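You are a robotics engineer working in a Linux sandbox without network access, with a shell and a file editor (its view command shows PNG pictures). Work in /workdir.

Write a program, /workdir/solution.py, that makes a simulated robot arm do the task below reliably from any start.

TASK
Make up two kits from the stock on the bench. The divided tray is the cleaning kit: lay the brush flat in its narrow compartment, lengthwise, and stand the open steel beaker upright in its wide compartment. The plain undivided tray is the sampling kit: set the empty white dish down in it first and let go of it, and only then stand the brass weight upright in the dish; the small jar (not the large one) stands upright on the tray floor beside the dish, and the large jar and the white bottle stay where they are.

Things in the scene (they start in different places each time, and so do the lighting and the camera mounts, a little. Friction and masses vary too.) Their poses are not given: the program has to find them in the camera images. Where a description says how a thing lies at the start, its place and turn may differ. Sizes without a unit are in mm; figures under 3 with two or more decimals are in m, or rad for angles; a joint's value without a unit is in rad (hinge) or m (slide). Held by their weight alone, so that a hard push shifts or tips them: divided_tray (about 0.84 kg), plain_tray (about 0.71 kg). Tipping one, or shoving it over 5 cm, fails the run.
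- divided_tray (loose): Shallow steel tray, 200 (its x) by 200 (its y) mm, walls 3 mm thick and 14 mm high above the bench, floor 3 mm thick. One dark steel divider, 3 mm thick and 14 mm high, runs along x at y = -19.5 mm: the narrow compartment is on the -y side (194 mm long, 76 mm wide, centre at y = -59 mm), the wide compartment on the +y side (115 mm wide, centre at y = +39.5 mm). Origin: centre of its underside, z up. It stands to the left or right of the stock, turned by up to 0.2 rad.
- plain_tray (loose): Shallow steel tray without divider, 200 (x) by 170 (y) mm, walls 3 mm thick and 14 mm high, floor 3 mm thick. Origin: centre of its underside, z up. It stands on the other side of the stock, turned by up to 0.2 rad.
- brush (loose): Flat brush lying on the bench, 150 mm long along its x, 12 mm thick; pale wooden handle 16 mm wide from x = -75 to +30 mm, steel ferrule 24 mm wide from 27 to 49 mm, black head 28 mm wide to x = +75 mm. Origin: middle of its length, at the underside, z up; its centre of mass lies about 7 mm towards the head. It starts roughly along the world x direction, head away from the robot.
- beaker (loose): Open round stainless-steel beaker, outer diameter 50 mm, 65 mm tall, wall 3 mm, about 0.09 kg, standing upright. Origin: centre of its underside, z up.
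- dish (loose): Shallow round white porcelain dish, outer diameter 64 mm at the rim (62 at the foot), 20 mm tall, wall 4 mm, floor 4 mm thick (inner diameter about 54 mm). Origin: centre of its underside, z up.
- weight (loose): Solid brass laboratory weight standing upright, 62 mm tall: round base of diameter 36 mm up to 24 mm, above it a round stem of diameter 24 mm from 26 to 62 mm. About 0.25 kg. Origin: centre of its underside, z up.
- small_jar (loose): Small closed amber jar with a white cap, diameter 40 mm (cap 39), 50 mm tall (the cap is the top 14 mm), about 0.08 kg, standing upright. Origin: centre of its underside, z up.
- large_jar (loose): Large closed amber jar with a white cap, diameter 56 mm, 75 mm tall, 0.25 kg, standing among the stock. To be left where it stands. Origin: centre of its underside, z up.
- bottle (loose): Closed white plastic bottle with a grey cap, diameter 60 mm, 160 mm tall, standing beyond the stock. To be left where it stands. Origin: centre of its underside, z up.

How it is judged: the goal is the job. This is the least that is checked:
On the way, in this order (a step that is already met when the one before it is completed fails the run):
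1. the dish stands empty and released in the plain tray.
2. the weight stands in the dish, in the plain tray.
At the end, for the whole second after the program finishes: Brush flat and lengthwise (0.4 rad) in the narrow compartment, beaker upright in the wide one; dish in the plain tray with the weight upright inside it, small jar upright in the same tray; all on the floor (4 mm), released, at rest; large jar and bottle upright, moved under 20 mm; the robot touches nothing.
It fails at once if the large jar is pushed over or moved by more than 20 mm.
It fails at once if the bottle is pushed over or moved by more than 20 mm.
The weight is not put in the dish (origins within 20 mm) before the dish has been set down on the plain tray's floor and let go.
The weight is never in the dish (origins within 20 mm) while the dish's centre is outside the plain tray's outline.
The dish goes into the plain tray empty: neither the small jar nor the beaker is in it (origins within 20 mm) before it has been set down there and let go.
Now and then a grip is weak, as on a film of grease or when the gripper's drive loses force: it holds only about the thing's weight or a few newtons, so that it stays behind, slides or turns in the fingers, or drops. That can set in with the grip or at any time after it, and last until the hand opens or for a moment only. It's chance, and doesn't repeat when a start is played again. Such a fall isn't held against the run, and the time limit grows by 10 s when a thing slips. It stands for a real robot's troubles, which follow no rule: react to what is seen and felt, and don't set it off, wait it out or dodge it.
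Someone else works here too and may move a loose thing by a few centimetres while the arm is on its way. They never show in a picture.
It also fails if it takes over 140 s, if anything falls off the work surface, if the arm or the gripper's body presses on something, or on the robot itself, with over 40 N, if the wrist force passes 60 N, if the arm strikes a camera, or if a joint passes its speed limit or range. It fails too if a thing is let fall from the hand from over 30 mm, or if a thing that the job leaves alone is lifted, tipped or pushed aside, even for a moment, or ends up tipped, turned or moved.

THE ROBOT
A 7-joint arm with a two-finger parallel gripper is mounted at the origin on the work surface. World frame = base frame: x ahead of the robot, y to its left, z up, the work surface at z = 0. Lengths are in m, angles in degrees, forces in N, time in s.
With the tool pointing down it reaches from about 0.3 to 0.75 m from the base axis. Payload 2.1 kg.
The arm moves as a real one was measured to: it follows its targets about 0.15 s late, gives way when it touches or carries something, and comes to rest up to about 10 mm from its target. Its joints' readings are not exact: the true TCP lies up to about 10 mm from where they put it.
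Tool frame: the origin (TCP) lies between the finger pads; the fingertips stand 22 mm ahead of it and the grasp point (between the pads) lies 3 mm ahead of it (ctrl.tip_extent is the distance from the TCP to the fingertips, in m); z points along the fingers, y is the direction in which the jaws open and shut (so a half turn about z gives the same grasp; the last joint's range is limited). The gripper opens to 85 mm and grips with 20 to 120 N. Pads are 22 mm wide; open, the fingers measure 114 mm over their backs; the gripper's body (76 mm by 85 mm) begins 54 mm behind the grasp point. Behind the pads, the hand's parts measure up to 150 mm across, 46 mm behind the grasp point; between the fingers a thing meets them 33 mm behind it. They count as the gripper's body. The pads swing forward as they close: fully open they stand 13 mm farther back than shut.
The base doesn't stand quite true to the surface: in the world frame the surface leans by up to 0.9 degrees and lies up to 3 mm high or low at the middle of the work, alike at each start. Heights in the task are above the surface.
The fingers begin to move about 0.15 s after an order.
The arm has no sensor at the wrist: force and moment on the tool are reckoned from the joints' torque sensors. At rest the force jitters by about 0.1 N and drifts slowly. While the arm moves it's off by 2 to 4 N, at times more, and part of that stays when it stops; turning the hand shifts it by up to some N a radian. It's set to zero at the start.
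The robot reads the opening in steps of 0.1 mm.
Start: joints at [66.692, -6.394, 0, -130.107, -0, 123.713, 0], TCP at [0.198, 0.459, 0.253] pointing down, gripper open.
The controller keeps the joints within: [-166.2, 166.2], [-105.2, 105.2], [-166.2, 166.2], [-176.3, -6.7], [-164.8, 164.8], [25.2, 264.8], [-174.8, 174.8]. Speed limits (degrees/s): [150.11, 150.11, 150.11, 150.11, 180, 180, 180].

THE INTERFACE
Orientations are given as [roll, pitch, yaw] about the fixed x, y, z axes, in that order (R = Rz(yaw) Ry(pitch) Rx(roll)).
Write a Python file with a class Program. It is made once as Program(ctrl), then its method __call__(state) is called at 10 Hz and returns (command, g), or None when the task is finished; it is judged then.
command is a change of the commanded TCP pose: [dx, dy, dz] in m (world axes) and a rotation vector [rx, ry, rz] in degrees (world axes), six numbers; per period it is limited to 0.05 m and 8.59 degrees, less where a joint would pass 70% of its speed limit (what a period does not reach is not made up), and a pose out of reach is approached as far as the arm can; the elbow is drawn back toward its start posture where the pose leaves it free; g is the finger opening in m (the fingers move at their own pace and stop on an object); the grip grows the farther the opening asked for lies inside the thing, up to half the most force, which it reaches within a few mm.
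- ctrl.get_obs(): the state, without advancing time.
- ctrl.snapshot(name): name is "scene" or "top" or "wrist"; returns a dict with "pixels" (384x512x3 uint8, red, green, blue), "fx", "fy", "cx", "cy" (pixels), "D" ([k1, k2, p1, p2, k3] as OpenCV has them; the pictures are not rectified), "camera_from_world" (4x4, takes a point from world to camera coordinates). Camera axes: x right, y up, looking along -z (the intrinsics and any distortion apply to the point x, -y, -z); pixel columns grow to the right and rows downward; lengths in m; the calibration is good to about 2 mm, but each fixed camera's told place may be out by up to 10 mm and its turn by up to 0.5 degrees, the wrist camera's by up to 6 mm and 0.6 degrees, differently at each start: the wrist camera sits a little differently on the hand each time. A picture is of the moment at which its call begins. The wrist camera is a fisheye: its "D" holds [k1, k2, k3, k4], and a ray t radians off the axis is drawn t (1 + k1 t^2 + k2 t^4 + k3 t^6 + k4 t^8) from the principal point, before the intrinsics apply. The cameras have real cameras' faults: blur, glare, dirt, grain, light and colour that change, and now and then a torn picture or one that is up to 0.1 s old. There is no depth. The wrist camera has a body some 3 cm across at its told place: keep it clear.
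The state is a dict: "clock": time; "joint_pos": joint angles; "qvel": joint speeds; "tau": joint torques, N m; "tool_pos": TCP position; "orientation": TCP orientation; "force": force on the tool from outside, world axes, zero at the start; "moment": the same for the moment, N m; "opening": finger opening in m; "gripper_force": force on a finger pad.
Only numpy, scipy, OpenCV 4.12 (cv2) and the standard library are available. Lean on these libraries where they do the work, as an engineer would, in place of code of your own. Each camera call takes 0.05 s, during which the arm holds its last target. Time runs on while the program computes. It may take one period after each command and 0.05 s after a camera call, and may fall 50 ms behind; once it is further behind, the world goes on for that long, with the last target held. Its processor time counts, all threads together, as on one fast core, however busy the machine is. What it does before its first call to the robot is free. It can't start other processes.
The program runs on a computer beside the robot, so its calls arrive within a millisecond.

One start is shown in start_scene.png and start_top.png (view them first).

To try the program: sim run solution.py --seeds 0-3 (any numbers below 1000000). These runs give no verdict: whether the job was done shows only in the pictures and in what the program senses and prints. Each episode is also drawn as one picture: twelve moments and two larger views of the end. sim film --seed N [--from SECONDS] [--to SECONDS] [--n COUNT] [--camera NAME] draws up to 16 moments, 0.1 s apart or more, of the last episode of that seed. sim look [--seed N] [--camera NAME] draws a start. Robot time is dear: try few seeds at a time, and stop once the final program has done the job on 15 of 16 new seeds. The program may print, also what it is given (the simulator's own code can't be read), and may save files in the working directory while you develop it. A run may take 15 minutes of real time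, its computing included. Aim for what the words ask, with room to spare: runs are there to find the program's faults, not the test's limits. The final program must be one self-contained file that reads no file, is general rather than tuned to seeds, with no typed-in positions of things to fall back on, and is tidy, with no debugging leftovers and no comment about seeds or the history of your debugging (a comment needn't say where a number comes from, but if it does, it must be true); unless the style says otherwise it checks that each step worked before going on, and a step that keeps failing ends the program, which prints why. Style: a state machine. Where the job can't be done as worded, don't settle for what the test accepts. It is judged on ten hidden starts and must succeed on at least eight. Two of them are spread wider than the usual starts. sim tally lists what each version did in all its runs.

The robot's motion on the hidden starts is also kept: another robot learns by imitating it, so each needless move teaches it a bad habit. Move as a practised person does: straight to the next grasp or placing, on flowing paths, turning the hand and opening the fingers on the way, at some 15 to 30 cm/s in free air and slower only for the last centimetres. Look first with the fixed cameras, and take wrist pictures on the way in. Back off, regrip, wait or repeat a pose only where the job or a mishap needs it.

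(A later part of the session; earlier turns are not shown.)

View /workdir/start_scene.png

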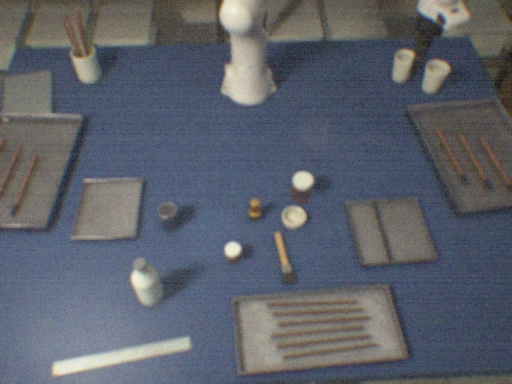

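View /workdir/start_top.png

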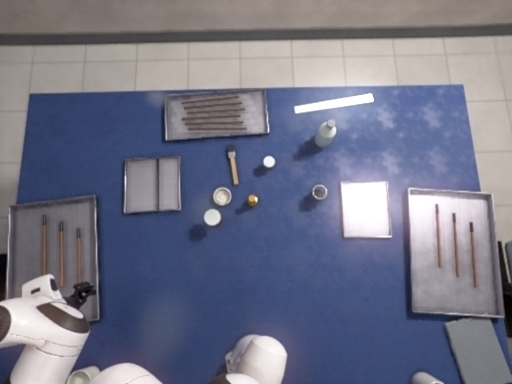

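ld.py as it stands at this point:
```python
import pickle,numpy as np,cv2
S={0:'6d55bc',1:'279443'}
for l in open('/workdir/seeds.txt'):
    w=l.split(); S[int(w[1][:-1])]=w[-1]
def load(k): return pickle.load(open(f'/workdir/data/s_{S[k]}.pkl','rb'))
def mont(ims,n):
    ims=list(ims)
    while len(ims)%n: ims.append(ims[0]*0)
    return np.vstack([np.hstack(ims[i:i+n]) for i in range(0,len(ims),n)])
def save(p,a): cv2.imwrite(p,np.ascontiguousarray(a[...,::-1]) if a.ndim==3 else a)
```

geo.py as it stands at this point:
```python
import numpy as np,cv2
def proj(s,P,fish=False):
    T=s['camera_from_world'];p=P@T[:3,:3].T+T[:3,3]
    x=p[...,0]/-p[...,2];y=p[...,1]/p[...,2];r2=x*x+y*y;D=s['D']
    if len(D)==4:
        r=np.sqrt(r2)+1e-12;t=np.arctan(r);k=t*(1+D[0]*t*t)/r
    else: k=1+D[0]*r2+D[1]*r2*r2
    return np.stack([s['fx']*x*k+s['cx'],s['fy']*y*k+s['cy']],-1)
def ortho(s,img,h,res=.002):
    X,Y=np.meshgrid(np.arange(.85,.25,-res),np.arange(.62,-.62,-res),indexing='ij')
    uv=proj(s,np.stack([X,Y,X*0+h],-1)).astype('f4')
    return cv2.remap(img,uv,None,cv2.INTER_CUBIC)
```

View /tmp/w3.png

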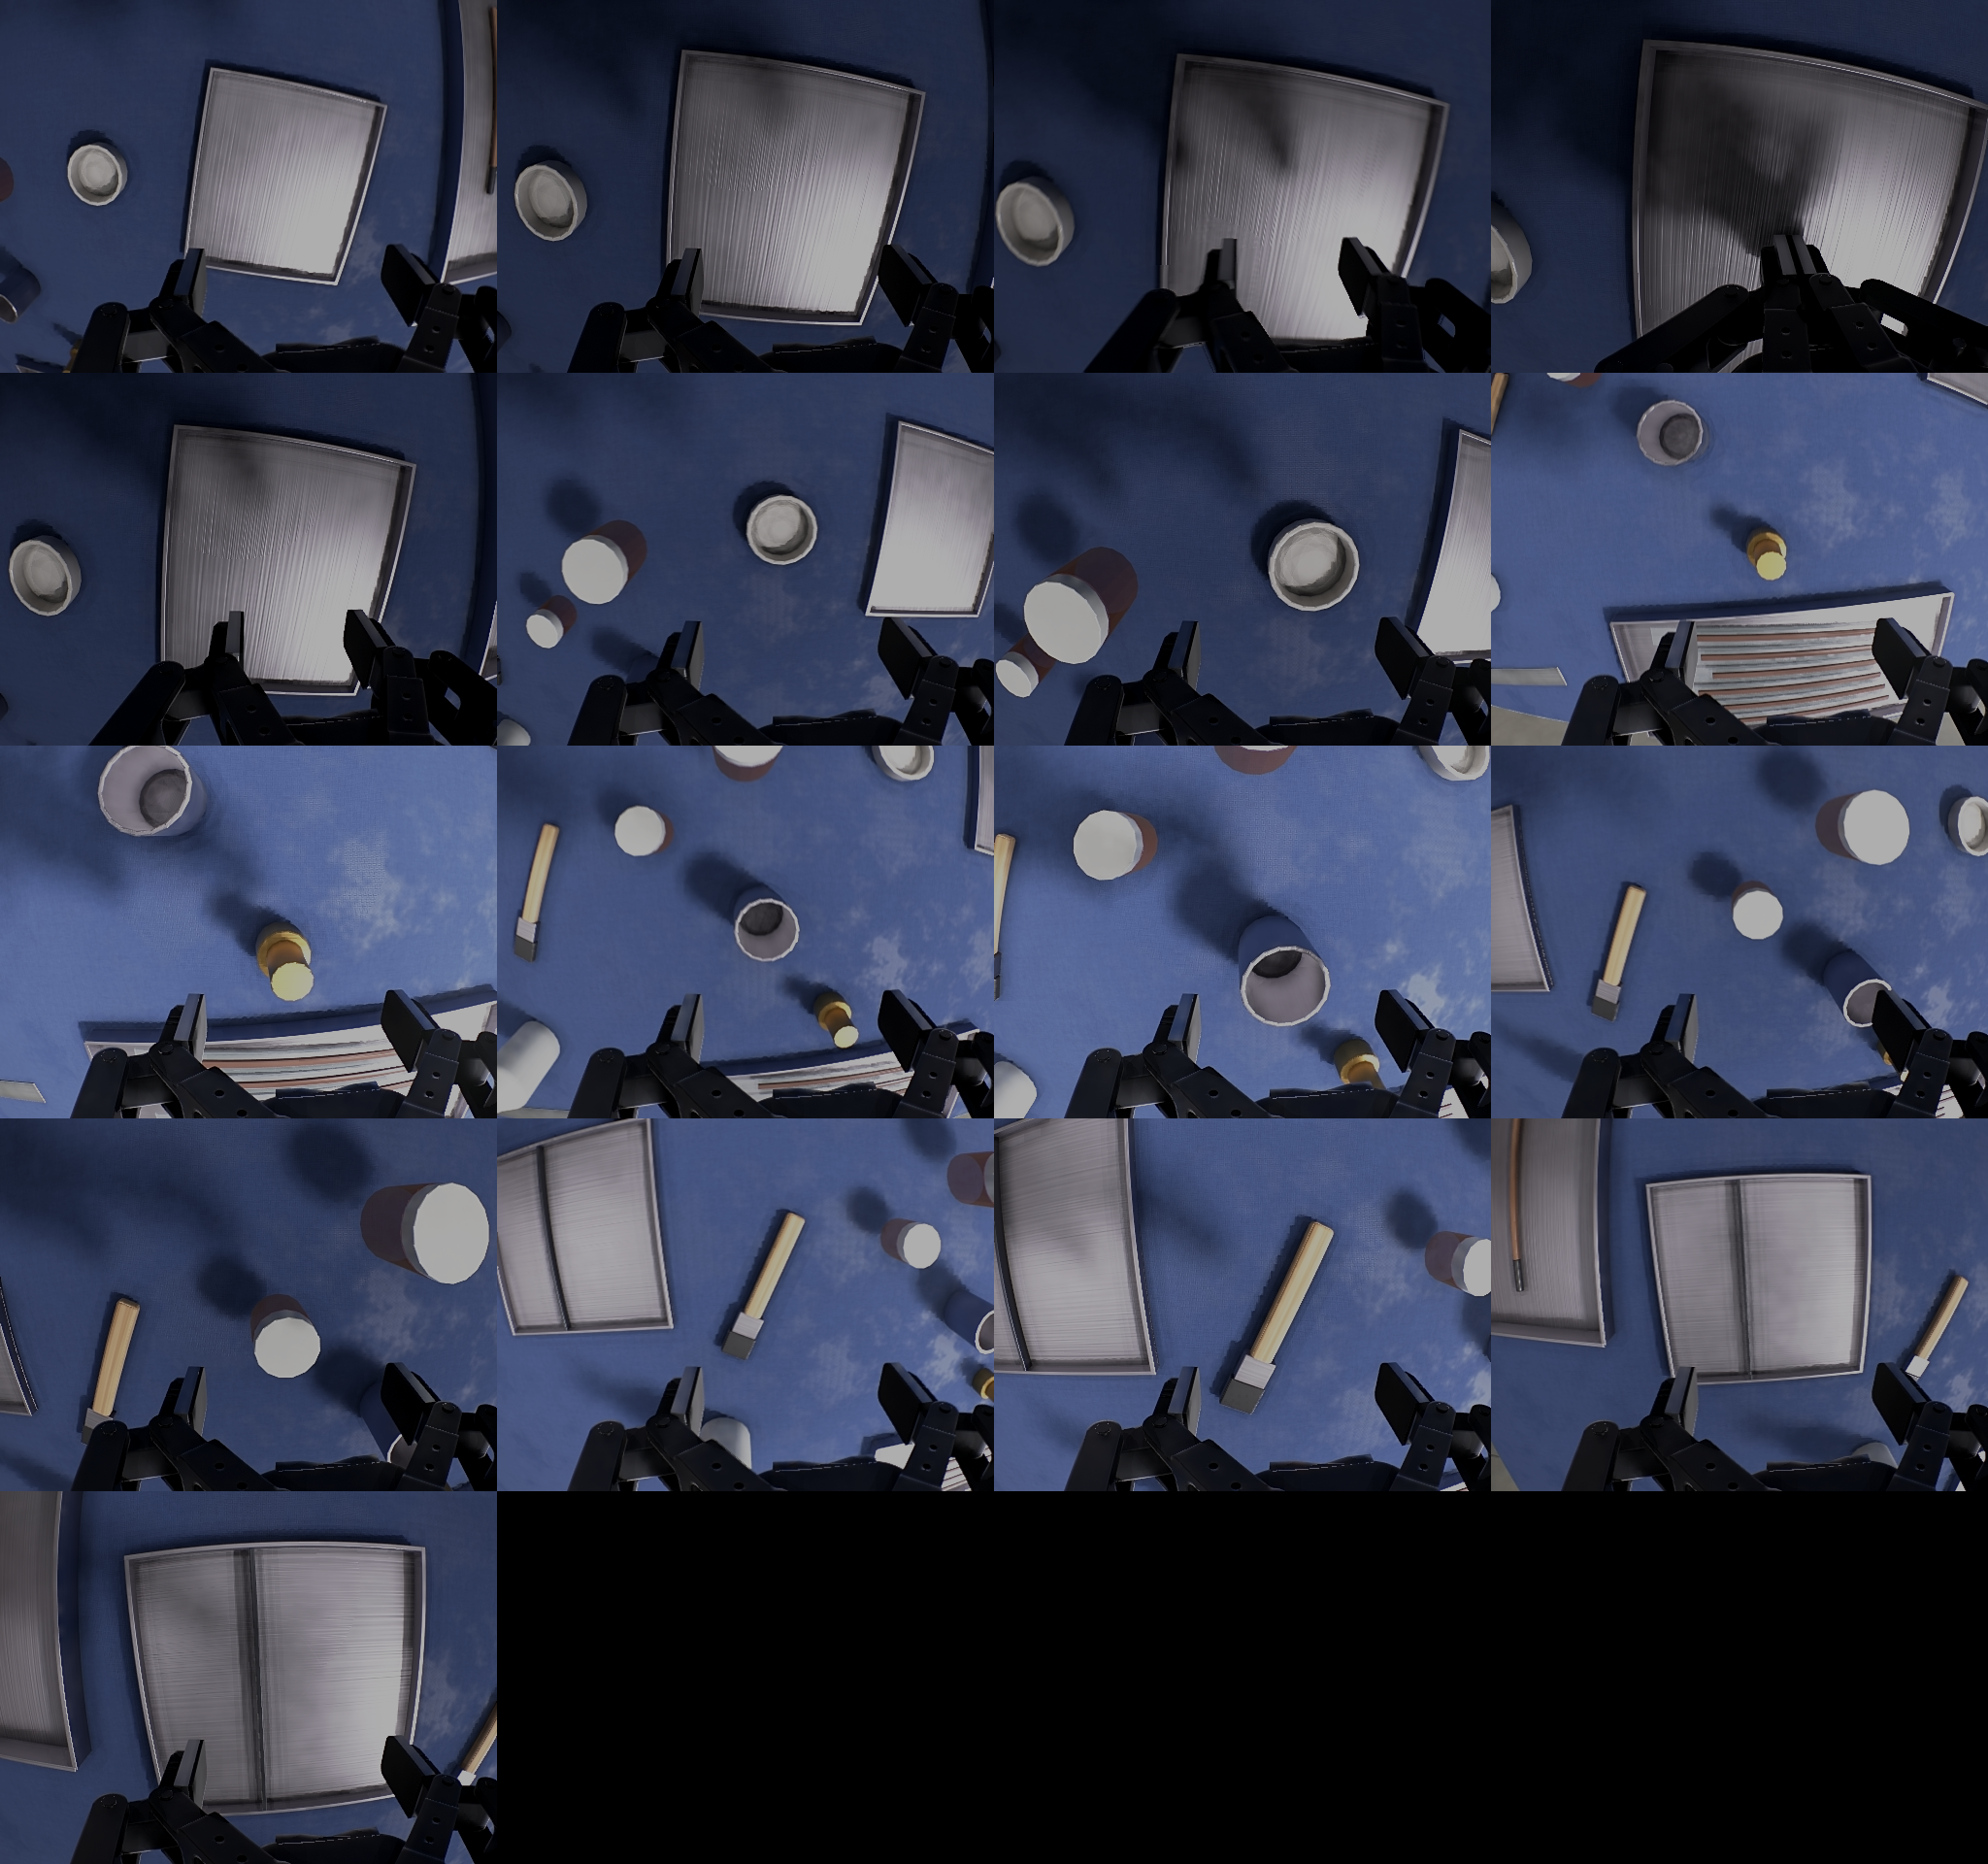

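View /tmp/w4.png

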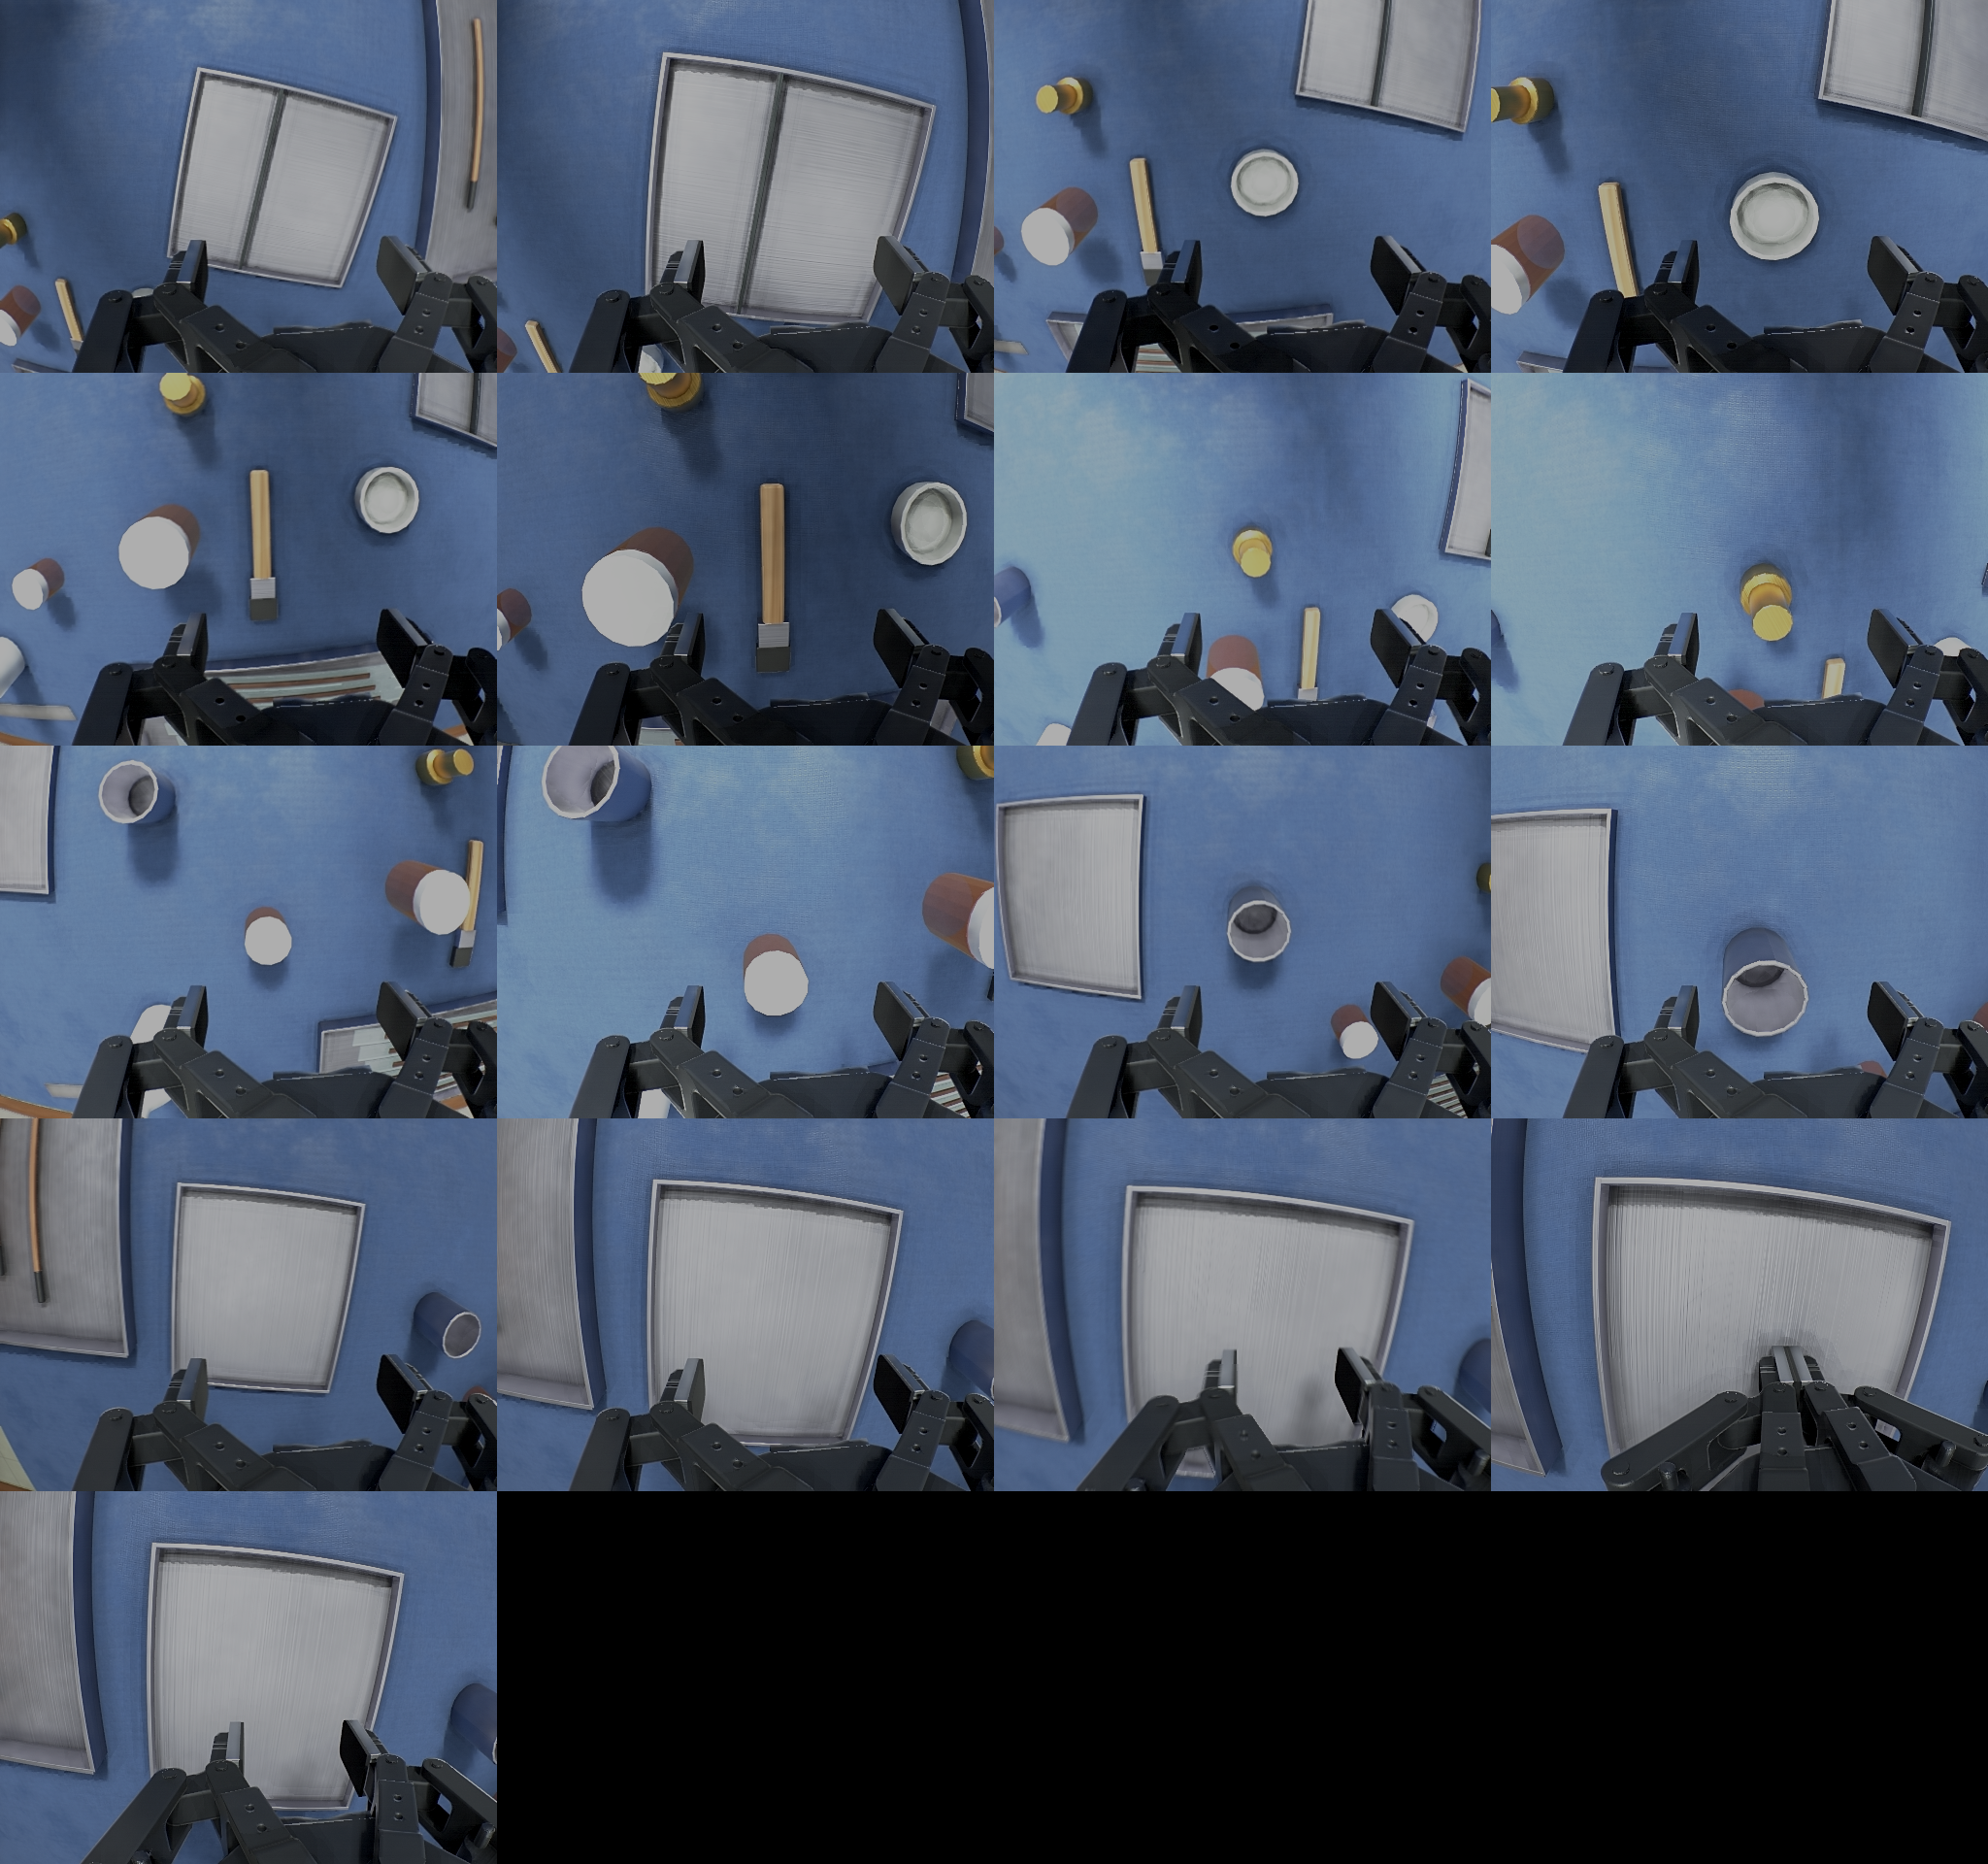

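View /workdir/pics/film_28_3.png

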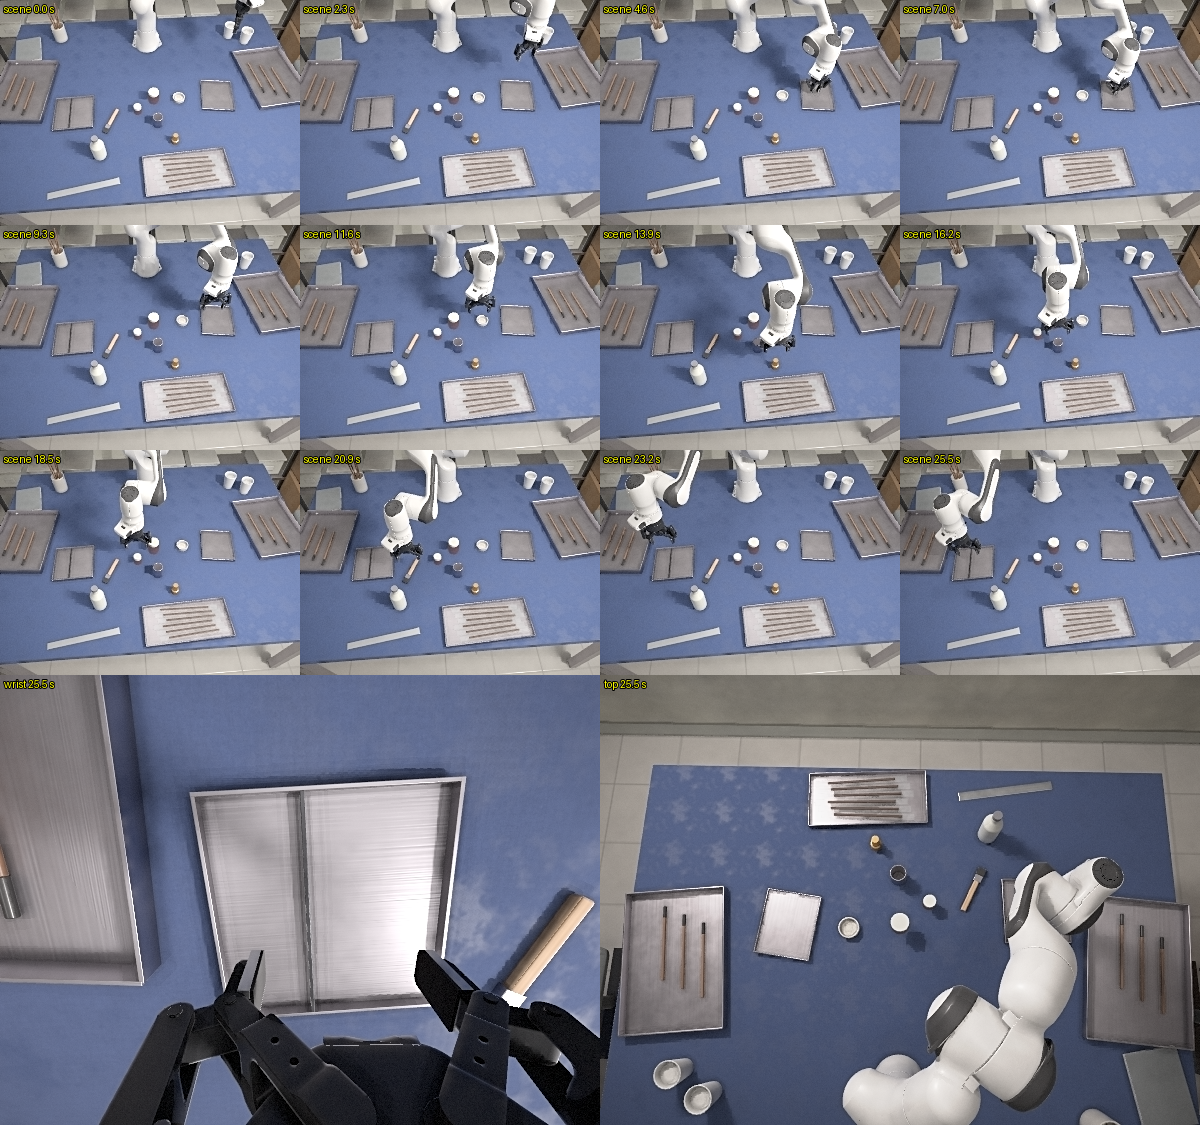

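```bash
cd /workdir; cat > t2.py <<'E'
from ld import *;from geo import proj
from scipy.spatial.transform import Rotation as Rot
np.set_printoptions(precision=4,suppress=True)
ims=[]
for k in (3,4):
  f,log,shots=pickle.load(open(f'data/p1_{S[k]}.pkl','rb'))
  sh=[s for s in shots if s[1]['opening']>.084]
  m=np.mean([s[2]['pixels'] for s in sh],0)
  for tag,st,s in sh[:4]:
    T=np.eye(4);T[:3,:3]=Rot.from_euler('xyz',st['orientation'],degrees=True).as_matrix();T[:3,3]=st['tool_pos']
    C=s['camera_from_world']@T; print(np.linalg.inv(C)[:3].ravel())
  im=cv2.resize((255*(m/m.max())**.6).astype('u1'),None,fx=5,fy=5,interpolation=cv2.INTER_CUBIC)
  s=dict(s,camera_from_world=C)
  for sg in(1,-1):
    for y in (42.5,50):
      P=np.array([[-11,y*sg,9],[11,y*sg,9],[11,y*sg,-28.5],[-11,y*sg,-28.5]])/1e3
      cv2.polylines(im,[(proj(s,P)*5+2).round().astype('i4')],True,(255,0,0))
  ims.append(im[230*5:,120*5:])
save('/tmp/a.png',np.vstack(ims))
E
python3 t2.py
```

View /tmp/a.png

```text
[-0.0004 -0.9501 -0.312  -0.0803 -1.      0.0005 -0.0002  0.0226  0.0004
  0.312  -0.9501 -0.1205]
[-0.0004 -0.9501 -0.312  -0.0803 -1.      0.0005 -0.0002  0.0226  0.0004
  0.312  -0.9501 -0.1205]
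[-0.0004 -0.9501 -0.312  -0.0803 -1.      0.0005 -0.0002  0.0226  0.0004
  0.312  -0.9501 -0.1205]
[-0.0004 -0.9501 -0.312  -0.0803 -1.      0.0005 -0.0002  0.0226  0.0004
  0.312  -0.9501 -0.1205]
[-0.0004 -0.9501 -0.312  -0.0803 -1.      0.0005 -0.0002  0.0226  0.0004
  0.312  -0.9501 -0.1205]
[-0.0004 -0.9501 -0.312  -0.0803 -1.      0.0005 -0.0002  0.0226  0.0004
  0.312  -0.9501 -0.1205]
[-0.0004 -0.9501 -0.312  -0.0803 -1.      0.0005 -0.0002  0.0226  0.0004
  0.312  -0.9501 -0.1205]
[-0.0004 -0.9501 -0.312  -0.0803 -1.      0.0005 -0.0002  0.0226  0.0004
  0.312  -0.9501 -0.1205]
```

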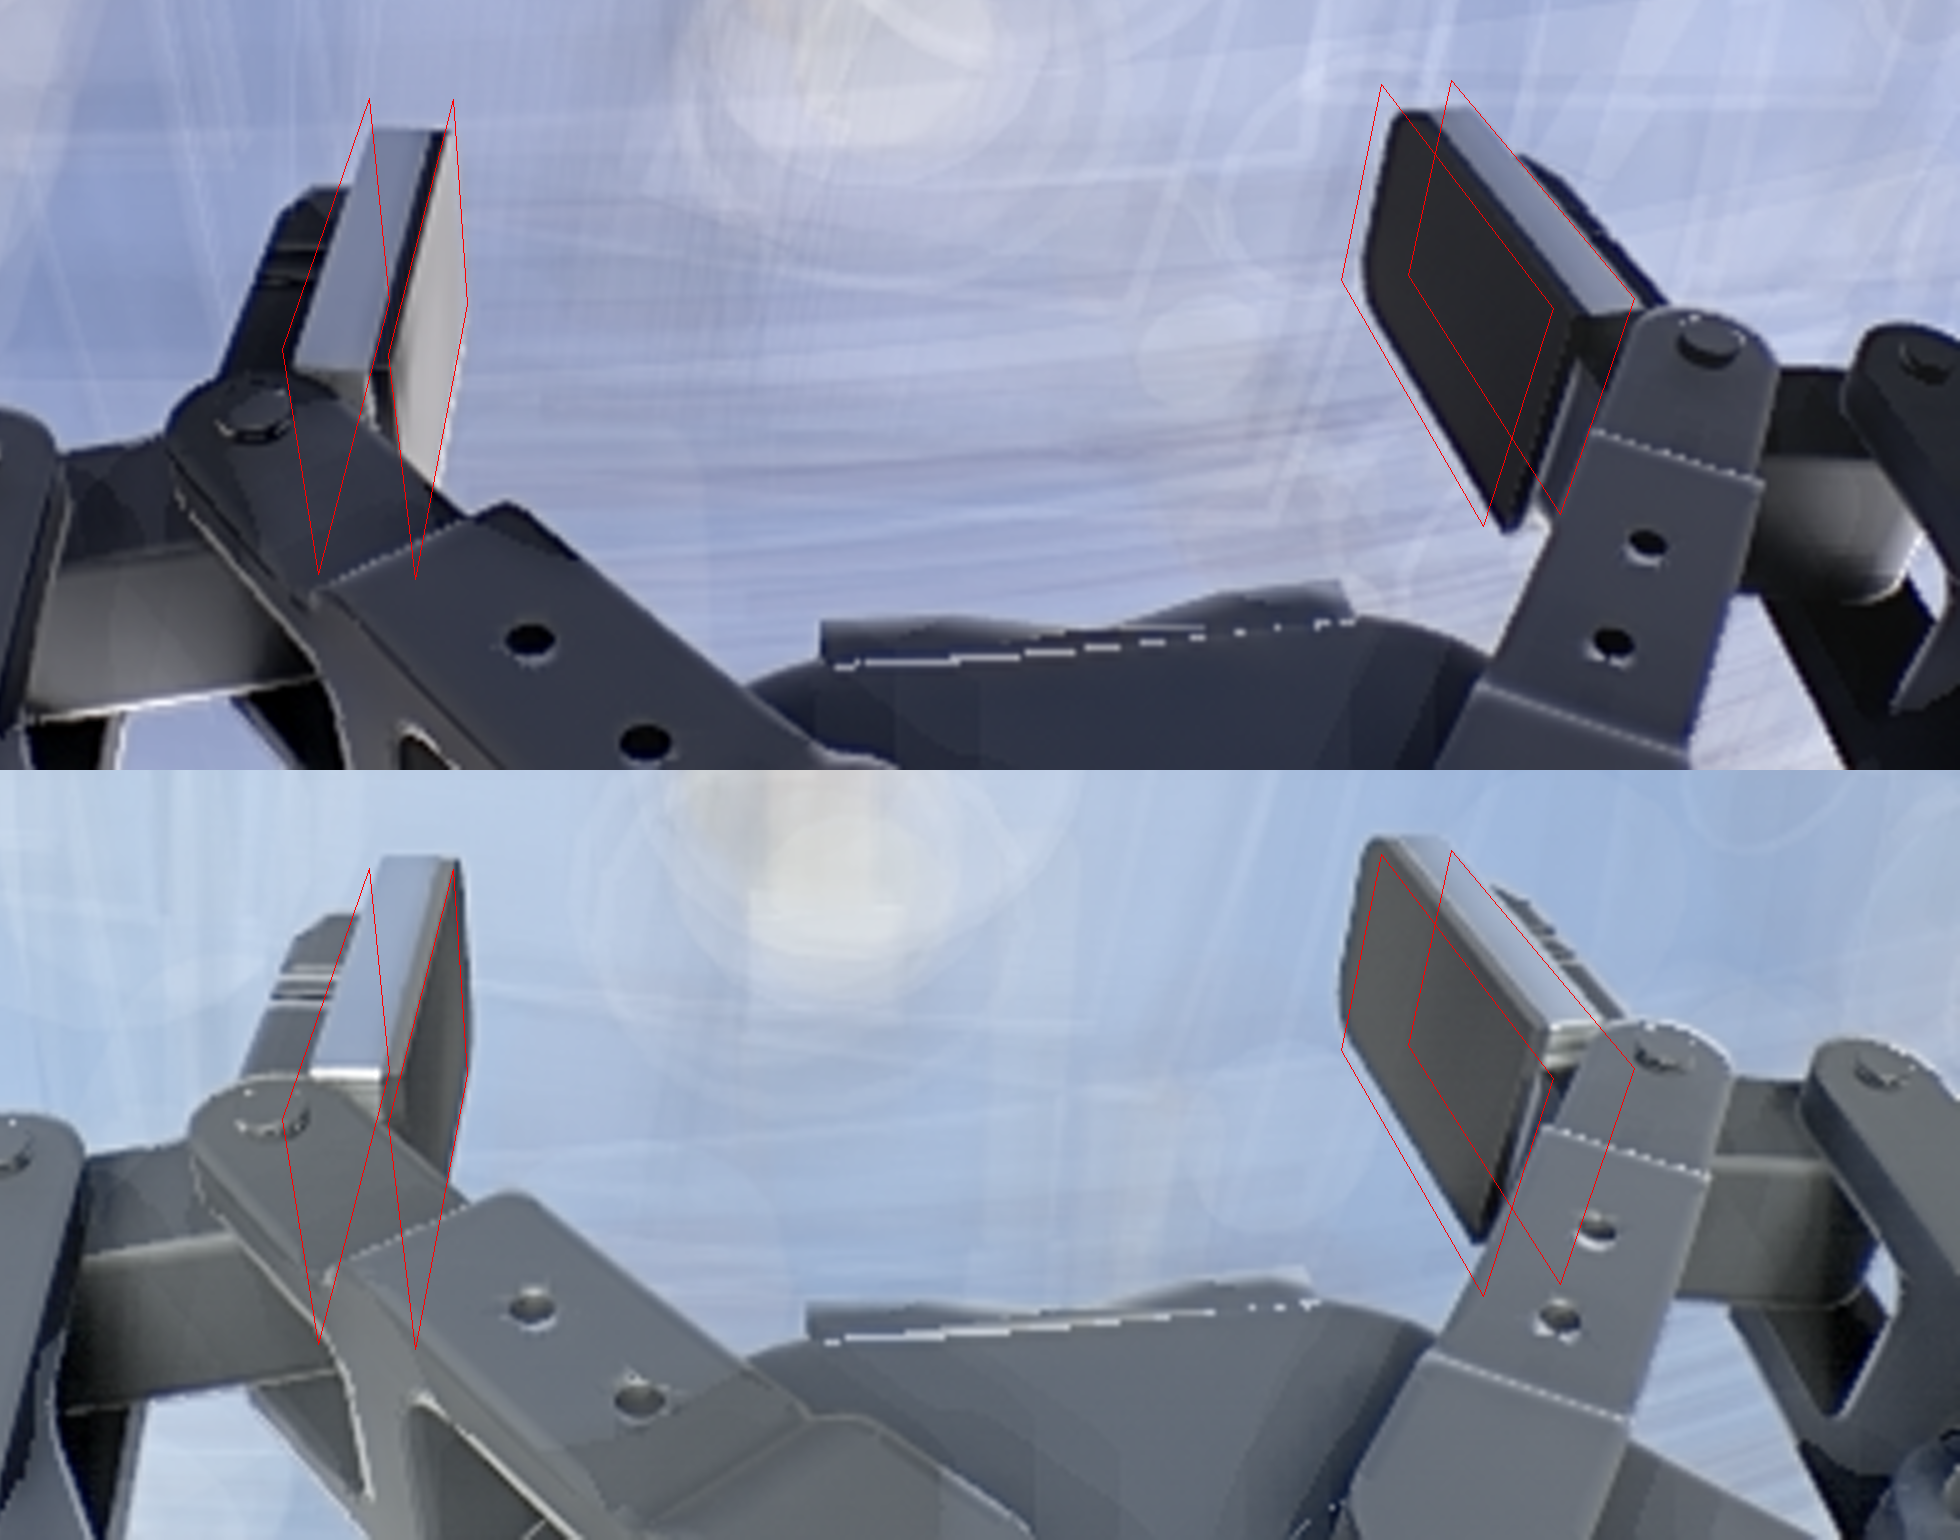

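```bash
cd /workdir; cat > kin.py <<'E'
import numpy as np
from scipy.spatial.transform import Rotation as Rot
DH=[(0,.333,0),(0,0,-90),(0,.316,90),(.0825,0,90),(-.0825,.384,-90),(0,0,90),(.088,0,90)]
def fk(q):
    T=np.eye(4);Z=[];O=[]
    for (a,d,al),t in zip(DH,np.radians(q)):
        ca,sa,c,s=np.cos(np.radians(al)),np.sin(np.radians(al)),np.cos(t),np.sin(t)
        T=T@np.array([[c,-s,0,a],[s*ca,c*ca,-sa,-d*sa],[s*sa,c*sa,ca,d*ca],[0,0,0,1]]);Z.append(T[:3,2]);O.append(T[:3,3])
    return T,np.array(Z),np.array(O)
def jac(q,p):
    T,Z,O=fk(q);return np.vstack([np.cross(Z,p-O).T,Z.T])
E
cat > t3.py <<'E'
from ld import *;from kin import *
from scipy.optimize import least_squares
np.set_printoptions(precision=4,suppress=True,linewidth=160)
D=[]
for k in (3,4):
  f,log,shots=pickle.load(open(f'data/p1_{S[k]}.pkl','rb'))
  st=log[0][0];T=fk(st['joint_pos'])[0];print(T[:3,:3].T@(st['tool_pos']-T[:3,3]))
  for i in range(2,len(log)-1):
    st=log[i][0]
    if st['gripper_force']>0 or log[i-1][0]['gripper_force']>0: continue
    R=Rot.from_euler('xyz',st['orientation'],degrees=True)
    e=np.r_[(log[i-1][1]+log[i][1])/2-st['tool_pos'],(Rot.from_euler('xyz',[180,0,(log[i-1][2]+log[i][2])/2],degrees=True)*R.inv()).as_rotvec()]
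    v=np.radians(st['qvel']);a=np.radians(log[i+1][0]['qvel']-log[i-1][0]['qvel'])/(log[i+1][0]['clock']-log[i-1][0]['clock'])
    D.append((jac(st['joint_pos'],st['tool_pos']),v,a,e,k))
J,V,A,E,K=[np.array(x) for x in zip(*D)]
W=np.array([1,1,1,.2,.2,.2])*1e3
def res(x):
    return ((np.einsum('nij,nj->ni',J,x[:7]*V+x[7:14]*np.tanh(V/.01)+x[14:21]*A+x[21:28])-E)*W).ravel()
r=least_squares(res,np.zeros(28),loss='soft_l1');print(r.x.reshape(4,7));print(r.fun.reshape(-1,6).std(0))
Vc=np.einsum('nij,nj->ni',J,V)
print('scalar lag',((E-.2*Vc)*W).std(0))
for k in (3,4):
    m=np.repeat(K==k,6);r=least_squares(lambda x:res(x)[m],np.zeros(28),loss='soft_l1');print(r.x.reshape(4,7));print(r.fun.reshape(-1,6).std(0))
print(np.abs(V).mean(0))
E
python3 t3.py
```

```text
[-0.     -0.      0.2584]
[ 0.     -0.      0.2584]
[[ 0.1591  0.1919  0.1971  0.2188  0.1769  0.223   0.2195]
 [-0.0006  0.006   0.0029 -0.0025  0.0158  0.0166  0.0127]
 [ 0.0213  0.0195  0.0206  0.0164  0.0108  0.0245  0.0233]
 [-0.015  -0.001   0.01    0.0007  0.0088  0.0022 -0.0102]]
[4.6673 2.4271 6.405  1.6929 2.4394 1.9485]
scalar lag [ 6.4882  5.0894 11.0947  2.5459  4.0937  3.5096]
[[ 0.1649  0.1937  0.1942  0.2174  0.1222  0.2308  0.2196]
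 [-0.0012  0.0062  0.0027 -0.001   0.0167  0.0162  0.0164]
 [ 0.0209  0.0198  0.0185  0.0171  0.0147  0.0251  0.0241]
 [-0.0161 -0.0011  0.0118 -0.0007  0.0078  0.0034 -0.0056]]
[4.7174 2.4842 6.4487 1.8178 2.4544 1.856 ]
[[ 0.159   0.1906  0.2004  0.2219  0.2173  0.2145  0.2239]
 [-0.0008  0.0059  0.0023 -0.0042  0.0157  0.017   0.005 ]
 [ 0.0217  0.0194  0.023   0.016   0.0085  0.0241  0.0231]
 [-0.0173 -0.0007  0.012   0.0022  0.0085  0.0011 -0.016 ]]
[4.5428 2.2999 6.3668 1.5027 2.4187 2.176 ]
[0.0884 0.1463 0.0289 0.1453 0.0055 0.1141 0.1005]
```

```bash
cd /workdir; cat > t3.py <<'E'
from ld import *;from kin import *
from scipy.optimize import least_squares
np.set_printoptions(precision=4,suppress=True,linewidth=160)
D=[]
for k in (3,4):
  f,log,shots=pickle.load(open(f'data/p1_{S[k]}.pkl','rb'))
  for i in range(3,len(log)-1):
    st=log[i][0]
    if st['gripper_force']>0 or log[i-1][0]['gripper_force']>0: continue
    if any(log[j][4]-log[j][0]['clock']>.01 for j in (i,i-1)): continue
    R=Rot.from_euler('xyz',st['orientation'],degrees=True)
    e=np.r_[log[i-1][1]-st['tool_pos'],(Rot.from_euler('xyz',[180,0,log[i-1][2]],degrees=True)*R.inv()).as_rotvec()]
    v=np.radians(st['qvel']);a=np.radians(log[i+1][0]['qvel']-log[i-1][0]['qvel'])/(log[i+1][0]['clock']-log[i-1][0]['clock'])
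    D.append((jac(st['joint_pos'],st['tool_pos']),v,a,e,k))
J,V,A,E,K=[np.array(x) for x in zip(*D)]
W=np.array([1,1,1,.2,.2,.2])*1e3
def res(x):
    return ((np.einsum('nij,nj->ni',J,x[:7]*V+x[7:14]*np.tanh(V/.01)+x[14:21]*A)-E)*W).ravel()
r=least_squares(res,np.zeros(21),loss='soft_l1');print(r.x.reshape(3,7));print(r.fun.reshape(-1,6).std(0),r.fun.reshape(-1,6).mean(0))
Vc=np.einsum('nij,nj->ni',J,V);Ac=np.einsum('nij,nj->ni',J,A)
print('scalar lag',((E-.15*Vc-.015*Ac)*W).std(0))
for k in (3,4):
    m=np.repeat(K==k,6);r=least_squares(lambda x:res(x)[m],np.zeros(21),loss='soft_l1');print(r.x.reshape(3,7));print(r.fun.reshape(-1,6).std(0))
E
python3 t3.py
```

```text
[[ 0.1189  0.176   0.1382  0.1932  0.2598  0.2007  0.1826]
 [ 0.0012  0.0046  0.0027 -0.0013  0.0103  0.0182  0.0112]
 [ 0.0137  0.0108  0.0114  0.0093  0.0342  0.0169  0.0148]]
[3.6805 2.2006 4.3009 1.8034 2.3984 1.748 ] [ 0.3128  0.1309 -0.125  -1.5599  0.3105  0.0905]
scalar lag [5.3798 3.4801 3.7725 2.3135 3.7874 3.5314]
[[ 0.1194  0.1753  0.1296  0.1936  0.2699  0.2079  0.181 ]
 [ 0.0014  0.0053  0.0034 -0.0009  0.01    0.0178  0.013 ]
 [ 0.014   0.0107  0.0095  0.0094  0.0308  0.0159  0.0146]]
[3.7752 2.2076 4.3296 1.9252 2.3904 1.6757]
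[[ 0.1195  0.1773  0.1446  0.1938  0.2797  0.1931  0.1884]
 [ 0.0009  0.0039  0.0022 -0.0017  0.0105  0.0188  0.0087]
 [ 0.0135  0.0107  0.013   0.0093  0.0379  0.0175  0.015 ]]
[3.5687 2.1506 4.2802 1.6487 2.3865 1.7288]
```

```bash
cd /workdir; cat >> t3.py <<'E'
print('physical')
def model(x,off):
    Kq=np.array([40,30,50,25,35,25,10.])*np.exp(x[:7]);Kd=np.array([4,6,5,5,3,2,1.])*np.exp(x[7:14])
    Kx=np.repeat([400,15.]*np.exp(x[14:16]),3);Kxd=np.repeat([37,2.]*np.exp(x[16:18]),3)
    Jf=J.copy();r=np.array([0,0,off]);Jf[:,:3]+=np.cross(J[:,3:].transpose(0,2,1),r).transpose(0,2,1)
    Kk=np.diag(Kq)+np.einsum('nki,k,nkj->nij',Jf,Kx,Jf);Dd=np.diag(Kd)+np.einsum('nki,k,nkj->nij',Jf,Kxd,Jf)
    t=np.einsum('nij,nj->ni',Dd,V)+x[18:25]*np.tanh(V/.01)
    return np.einsum('nij,nj->ni',J,np.linalg.solve(Kk,t[...,None])[...,0]+x[25]*V+x[26]*A)
for off in (0,.15):
  r=least_squares(lambda x:np.r_[((model(x,off)-E)*W).ravel(),x[:18]*8],np.zeros(27),loss='soft_l1');print(r.x);print(r.fun[:-18].reshape(-1,6).std(0))
R=r.fun[:-18].reshape(-1,6)
for i in range(0,90,2):print(R[i].round(1),(Vc[i]*1e3).round(0)[:3],(Ac[i]*1e3).round(0)[:3])
E
python3 t3.py | sed -n '/physical/,$p'
```

```text
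physical
[-0.4479  1.3525 -0.1667 -1.032   0.6281  0.5368 -0.3342  1.0613  1.1175  1.0542 -0.1685  0.0099  0.5392  0.0531 -0.1868 -0.2324 -1.039  -0.0221  0.2848
  2.5165  1.3937  0.6471  1.8735  1.8152  0.361   0.0186  0.0133]
[1.8791 1.5304 2.668  1.4609 1.6039 1.3317]
[-0.5035  0.912  -0.1994 -0.5252 -0.0618  0.0021 -0.1314  0.5857  0.5658 -0.0044 -0.0195  0.0091 -0.059   0.0339  0.5484  0.0614 -0.0654  0.043   0.9958
  2.5734  1.2433  0.6859  0.906   0.9223  0.4543  0.0527  0.0131]
[1.9372 1.5263 2.6571 1.4909 1.6383 1.3178]
[-0.1 -3.5  0.5 -0.9  0.4 -1.3] [ 46. -28.  -8.] [ 378. -234.  -74.]
[-0.3 -2.2 -1.1 -3.3  2.5 -1.3] [110. -68. -23.] [245. -66. -72.]
[ 0.7  2.4 -2.1  0.2  0.9 -0.8] [147. -72. -38.] [181.  25. -72.]
[-0.   1.9 -2.2  0.3  1.2 -0.4] [170. -86. -50.] [ 92. -13. -41.]
[-0.1  1.4 -0.9 -0.   0.4  0.3] [177. -96. -49.] [ 54. 107.  55.]
[ 0.7  1.  -0.5 -1.  -0.6  0.9] [179. -87. -42.] [-21. 120.   4.]
[ 1.6 -0.1 -1.  -2.2 -1.5  1.5] [162. -78. -43.] [-113.  135.   33.]
[ 0.7  1.  -1.3 -0.6  0.1  0.4] [127. -58. -34.] [-210.  173.   65.]
[-1.4 -1.2 -1.1 -3.1  3.1  0.2] [ 78. -31. -22.] [-257.  153.   70.]
[-0.2 -0.1  0.2 -0.1  1.2  2.2] [  -7.    1. -164.] [  -15.   -23. -1052.]
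[-1.2 -3.3  5.2 -3.6  2.7  1.6] [20. 15. 23.] [ 37.  48. 448.]
[-0.5 -2.5 -4.6 -3.1  2.4  1.7] [-0.  3.  1.] [-107.  -68. -106.]
[-0.3 -3.5  0.8 -2.  -0.6  2. ] [ -25.  -22. -147.] [  41.   -1. -986.]
[-0.3 -1.9  2.5 -2.   1.7  1.5] [19. 16. 16.] [-107.  -73.    1.]
[-2.3 -3.   1.9 -2.4  2.8  1.2] [-3.  1. -3.] [-22. -15. -61.]
[ 1.3 -0.5 -2.3 -0.4  0.1  1.4] [ -4.  -2. -22.] [ 23.  13. -50.]
[ 0.8 -0.5 -2.1 -0.1  0.3  1.4] [ -2.  -0. -22.] [10.  2. 24.]
[ 0.3 -0.6 -2.   0.1  0.5  1.2] [ -2.  -0. -19.] [ 1. -1.  5.]
[-0.  -0.6 -2.   0.3  0.6  1.1] [ -2.  -0. -20.] [-4. -2. -9.]
[ 2.2  3.8 -1.8  1.5  1.4  0.5] [ 44.  45. 202.] [-162. -171.  780.]
[-1.6 -2.3  5.2 -0.6  0.6 -0.7] [ -8.  -4. 212.] [ -84. -109. -780.]
[ 0.1 -0.7 -5.3  1.9 -2.1  1.2] [-18. -18. -18.] [ -38.  -12. -606.]
[ 0.8  1.9  0.4  2.4 -1.3 -0. ] [-4. -1. -3.] [132. 106. 129.]
[ 0.7  1.6 -0.6  2.7 -0.5  0.9] [1. 0. 1.] [-3. -7. -5.]
[ 4.6  3.8 -4.2  1.4 -0.9 -0.1] [ 11. -13.   1.] [ 114. -214.  -19.]
[ 4.3  2.6 -5.2  1.7 -1.5 -1.3] [ 27. -88.  12.] [  32. -408.  237.]
[ 1.8  0.4 -1.7  1.2  2.1 -1.1] [  20. -164.   68.] [   3. -306.  214.]
[ 2.  -0.6 -1.3 -0.1  0.7 -0.5] [   7. -197.   82.] [ 63. -99.  39.]
[ 2.  -0.8 -1.3 -0.5  0.2 -0.3] [   4. -200.   77.] [103.  15.  18.]
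[ 1.3 -0.7 -1.  -0.3  0.1 -0.2] [   2. -179.   71.] [ 68. 143. -23.]
[ 0.1 -0.5 -0.8 -0.   0.1 -0.2] [  -2. -132.   54.] [ 30. 286. -91.]
[-6.   0.9  4.9  0.7  3.8 -1. ] [-51. -14. -49.] [-200.  -51. -668.]
[ 1.5 -0.7 -2.6 -1.3 -0.3  0.8] [ -27.  -19. -225.] [ 329.   61. -530.]
[ 1.6 -1.2 -2.1 -2.6  2.2 -1.5] [27.  6. 19.] [-72. -36. -61.]
[-1.2 -1.3 -1.9 -1.8  1.2  0.7] [13. -4.  8.] [258. -51. 159.]
[ 1.3 -2.4  2.9 -0.2 -5.1  0.9] [ 88. -19.  55.] [322. -68. 127.]
[-0.5 -3.1 -0.3 -3.1 -0.3  1.2] [131. -34.  52.] [209. -10. -49.]
[ 0.3  0.  -0.4 -0.5 -0.2 -0.1] [169. -36.  52.] [178.  27.  26.]
[ 0.5 -0.1 -0.1 -0.5 -0.4 -0.3] [188. -41.  58.] [104.  19.  35.]
[ 0.6 -0.2  0.  -0.5 -0.3 -0.3] [190. -42.  58.] [43. 42. -3.]
[ 1.2 -0.4  0.2 -0.7 -0.3 -0.4] [178. -39.  53.] [-13.  60. -20.]
[ 1.5  1.3  0.   0.4 -0.  -0.1] [153. -30.  42.] [-89.  71. -41.]
[ 2.  -0.1 -0.5 -1.2  0.1  0.5] [113. -21.  27.] [-175.   71.  -67.]
[-4.3 -1.   3.5 -2.3  3.2 -2.5] [-16.   4. -68.] [-282.  -21. -807.]
[ 3.2 -1.1 -4.6 -2.2 -0.6 -1.8] [ -14.   -2. -255.] [ 281.    3. -403.]
```

```bash
cd /workdir; cat > t4.py <<'E'
exec(open('t3.py').read().split('def res')[0])
def model(x):
    Kq=x[:7];Kx=np.repeat(x[7:9],3)
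    Kk=np.diag(Kq)+np.einsum('nki,k,nkj->nij',J,Kx,J)
    t=x[9:16]*V+x[16:23]*np.tanh(V/.01)
    return np.einsum('nij,nj->ni',J,np.linalg.solve(Kk,t[...,None])[...,0]+.15*V+.013*A)
x0=np.r_[40,30,50,25,35,25,10,400,15,np.zeros(7),np.ones(7)*.7]
r=least_squares(lambda x:np.r_[((model(x)-E)*W).ravel(),np.log(x[:9]/x0[:9])*10,(x-x0)[9:]*2],x0,loss='soft_l1');print(r.x[:9],r.x[9:16],r.x[16:]);print(r.fun[:-23].reshape(-1,6).std(0))
E
python3 t4.py
python3 -c "
from ld import *
ims=[cv2.resize(load(k)['scene'][0]['pixels'][235:325,105:205],None,fx=6,fy=6,interpolation=2) for k in (0,8)]
save('/tmp/a.png',np.hstack(ims))"
```

```text
[ 32.0805   1.8854 201.0669  63.5634  77.6625  20.5589   0.437  233.7129   1.5877] [-5.3124 -0.9154 -0.0167  6.9963 -0.059   0.6429  0.0692] [ 0.2887  0.441   1.9544 -0.3141  2.1721  0.8357  0.0268]
[3.2103 2.0087 3.3891 1.7027 1.9549 1.6098]
/workdir/t4.py:8: RuntimeWarning: invalid value encountered in log
  r=least_squares(lambda x:np.r_[((model(x)-E)*W).ravel(),np.log(x[:9]/x0[:9])*10,(x-x0)[9:]*2],x0,loss='soft_l1');print(r.x[:9],r.x[9:16],r.x[16:]);print(r.fun[:-23].reshape(-1,6).std(0))
```

```bash
cd /workdir; cat > t4.py <<'E'
exec(open('t3.py').read().split('def res')[0])
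x0=np.r_[40,30,50,25,35,25,10,400,15, 4,6,5,5,3,2,1,37,2, np.ones(7)*1.]
def model(y):
    x=x0*np.exp(y[:25])
    Kk=np.diag(x[:7])+np.einsum('nki,k,nkj->nij',J,np.repeat(x[7:9],3),J);Dd=np.diag(x[9:16])+np.einsum('nki,k,nkj->nij',J,np.repeat(x[16:18],3),J)
    t=np.einsum('nij,nj->ni',Dd,V)+x[18:25]*np.tanh(V/.01)
    return np.einsum('nij,nj->ni',J,np.linalg.solve(Kk,t[...,None])[...,0]+y[25]*V+y[26]*A)
r=least_squares(lambda y:np.r_[((model(y)-E)*W).ravel(),y[:25]*4],np.zeros(27),loss='soft_l1');x=x0*np.exp(r.x[:25]);print(x[:9],x[9:18],x[18:],r.x[25:],sep='\n');print(r.fun[:-25].reshape(-1,6).std(0))
E
python3 t4.py
```

```text
[ 23.7481 107.4742  36.2623   5.8946  62.4777  40.2102   6.391  303.3159  10.669 ]
[10.5901 17.5252 13.2744  3.3571  3.1788  3.6613  0.9909 13.736   1.8047]
[0.3077 2.3165 1.1889 0.6044 1.7519 1.6497 0.3205]
[0.0134 0.0133]
[1.8674 1.5297 2.6828 1.4596 1.5977 1.3382]
```

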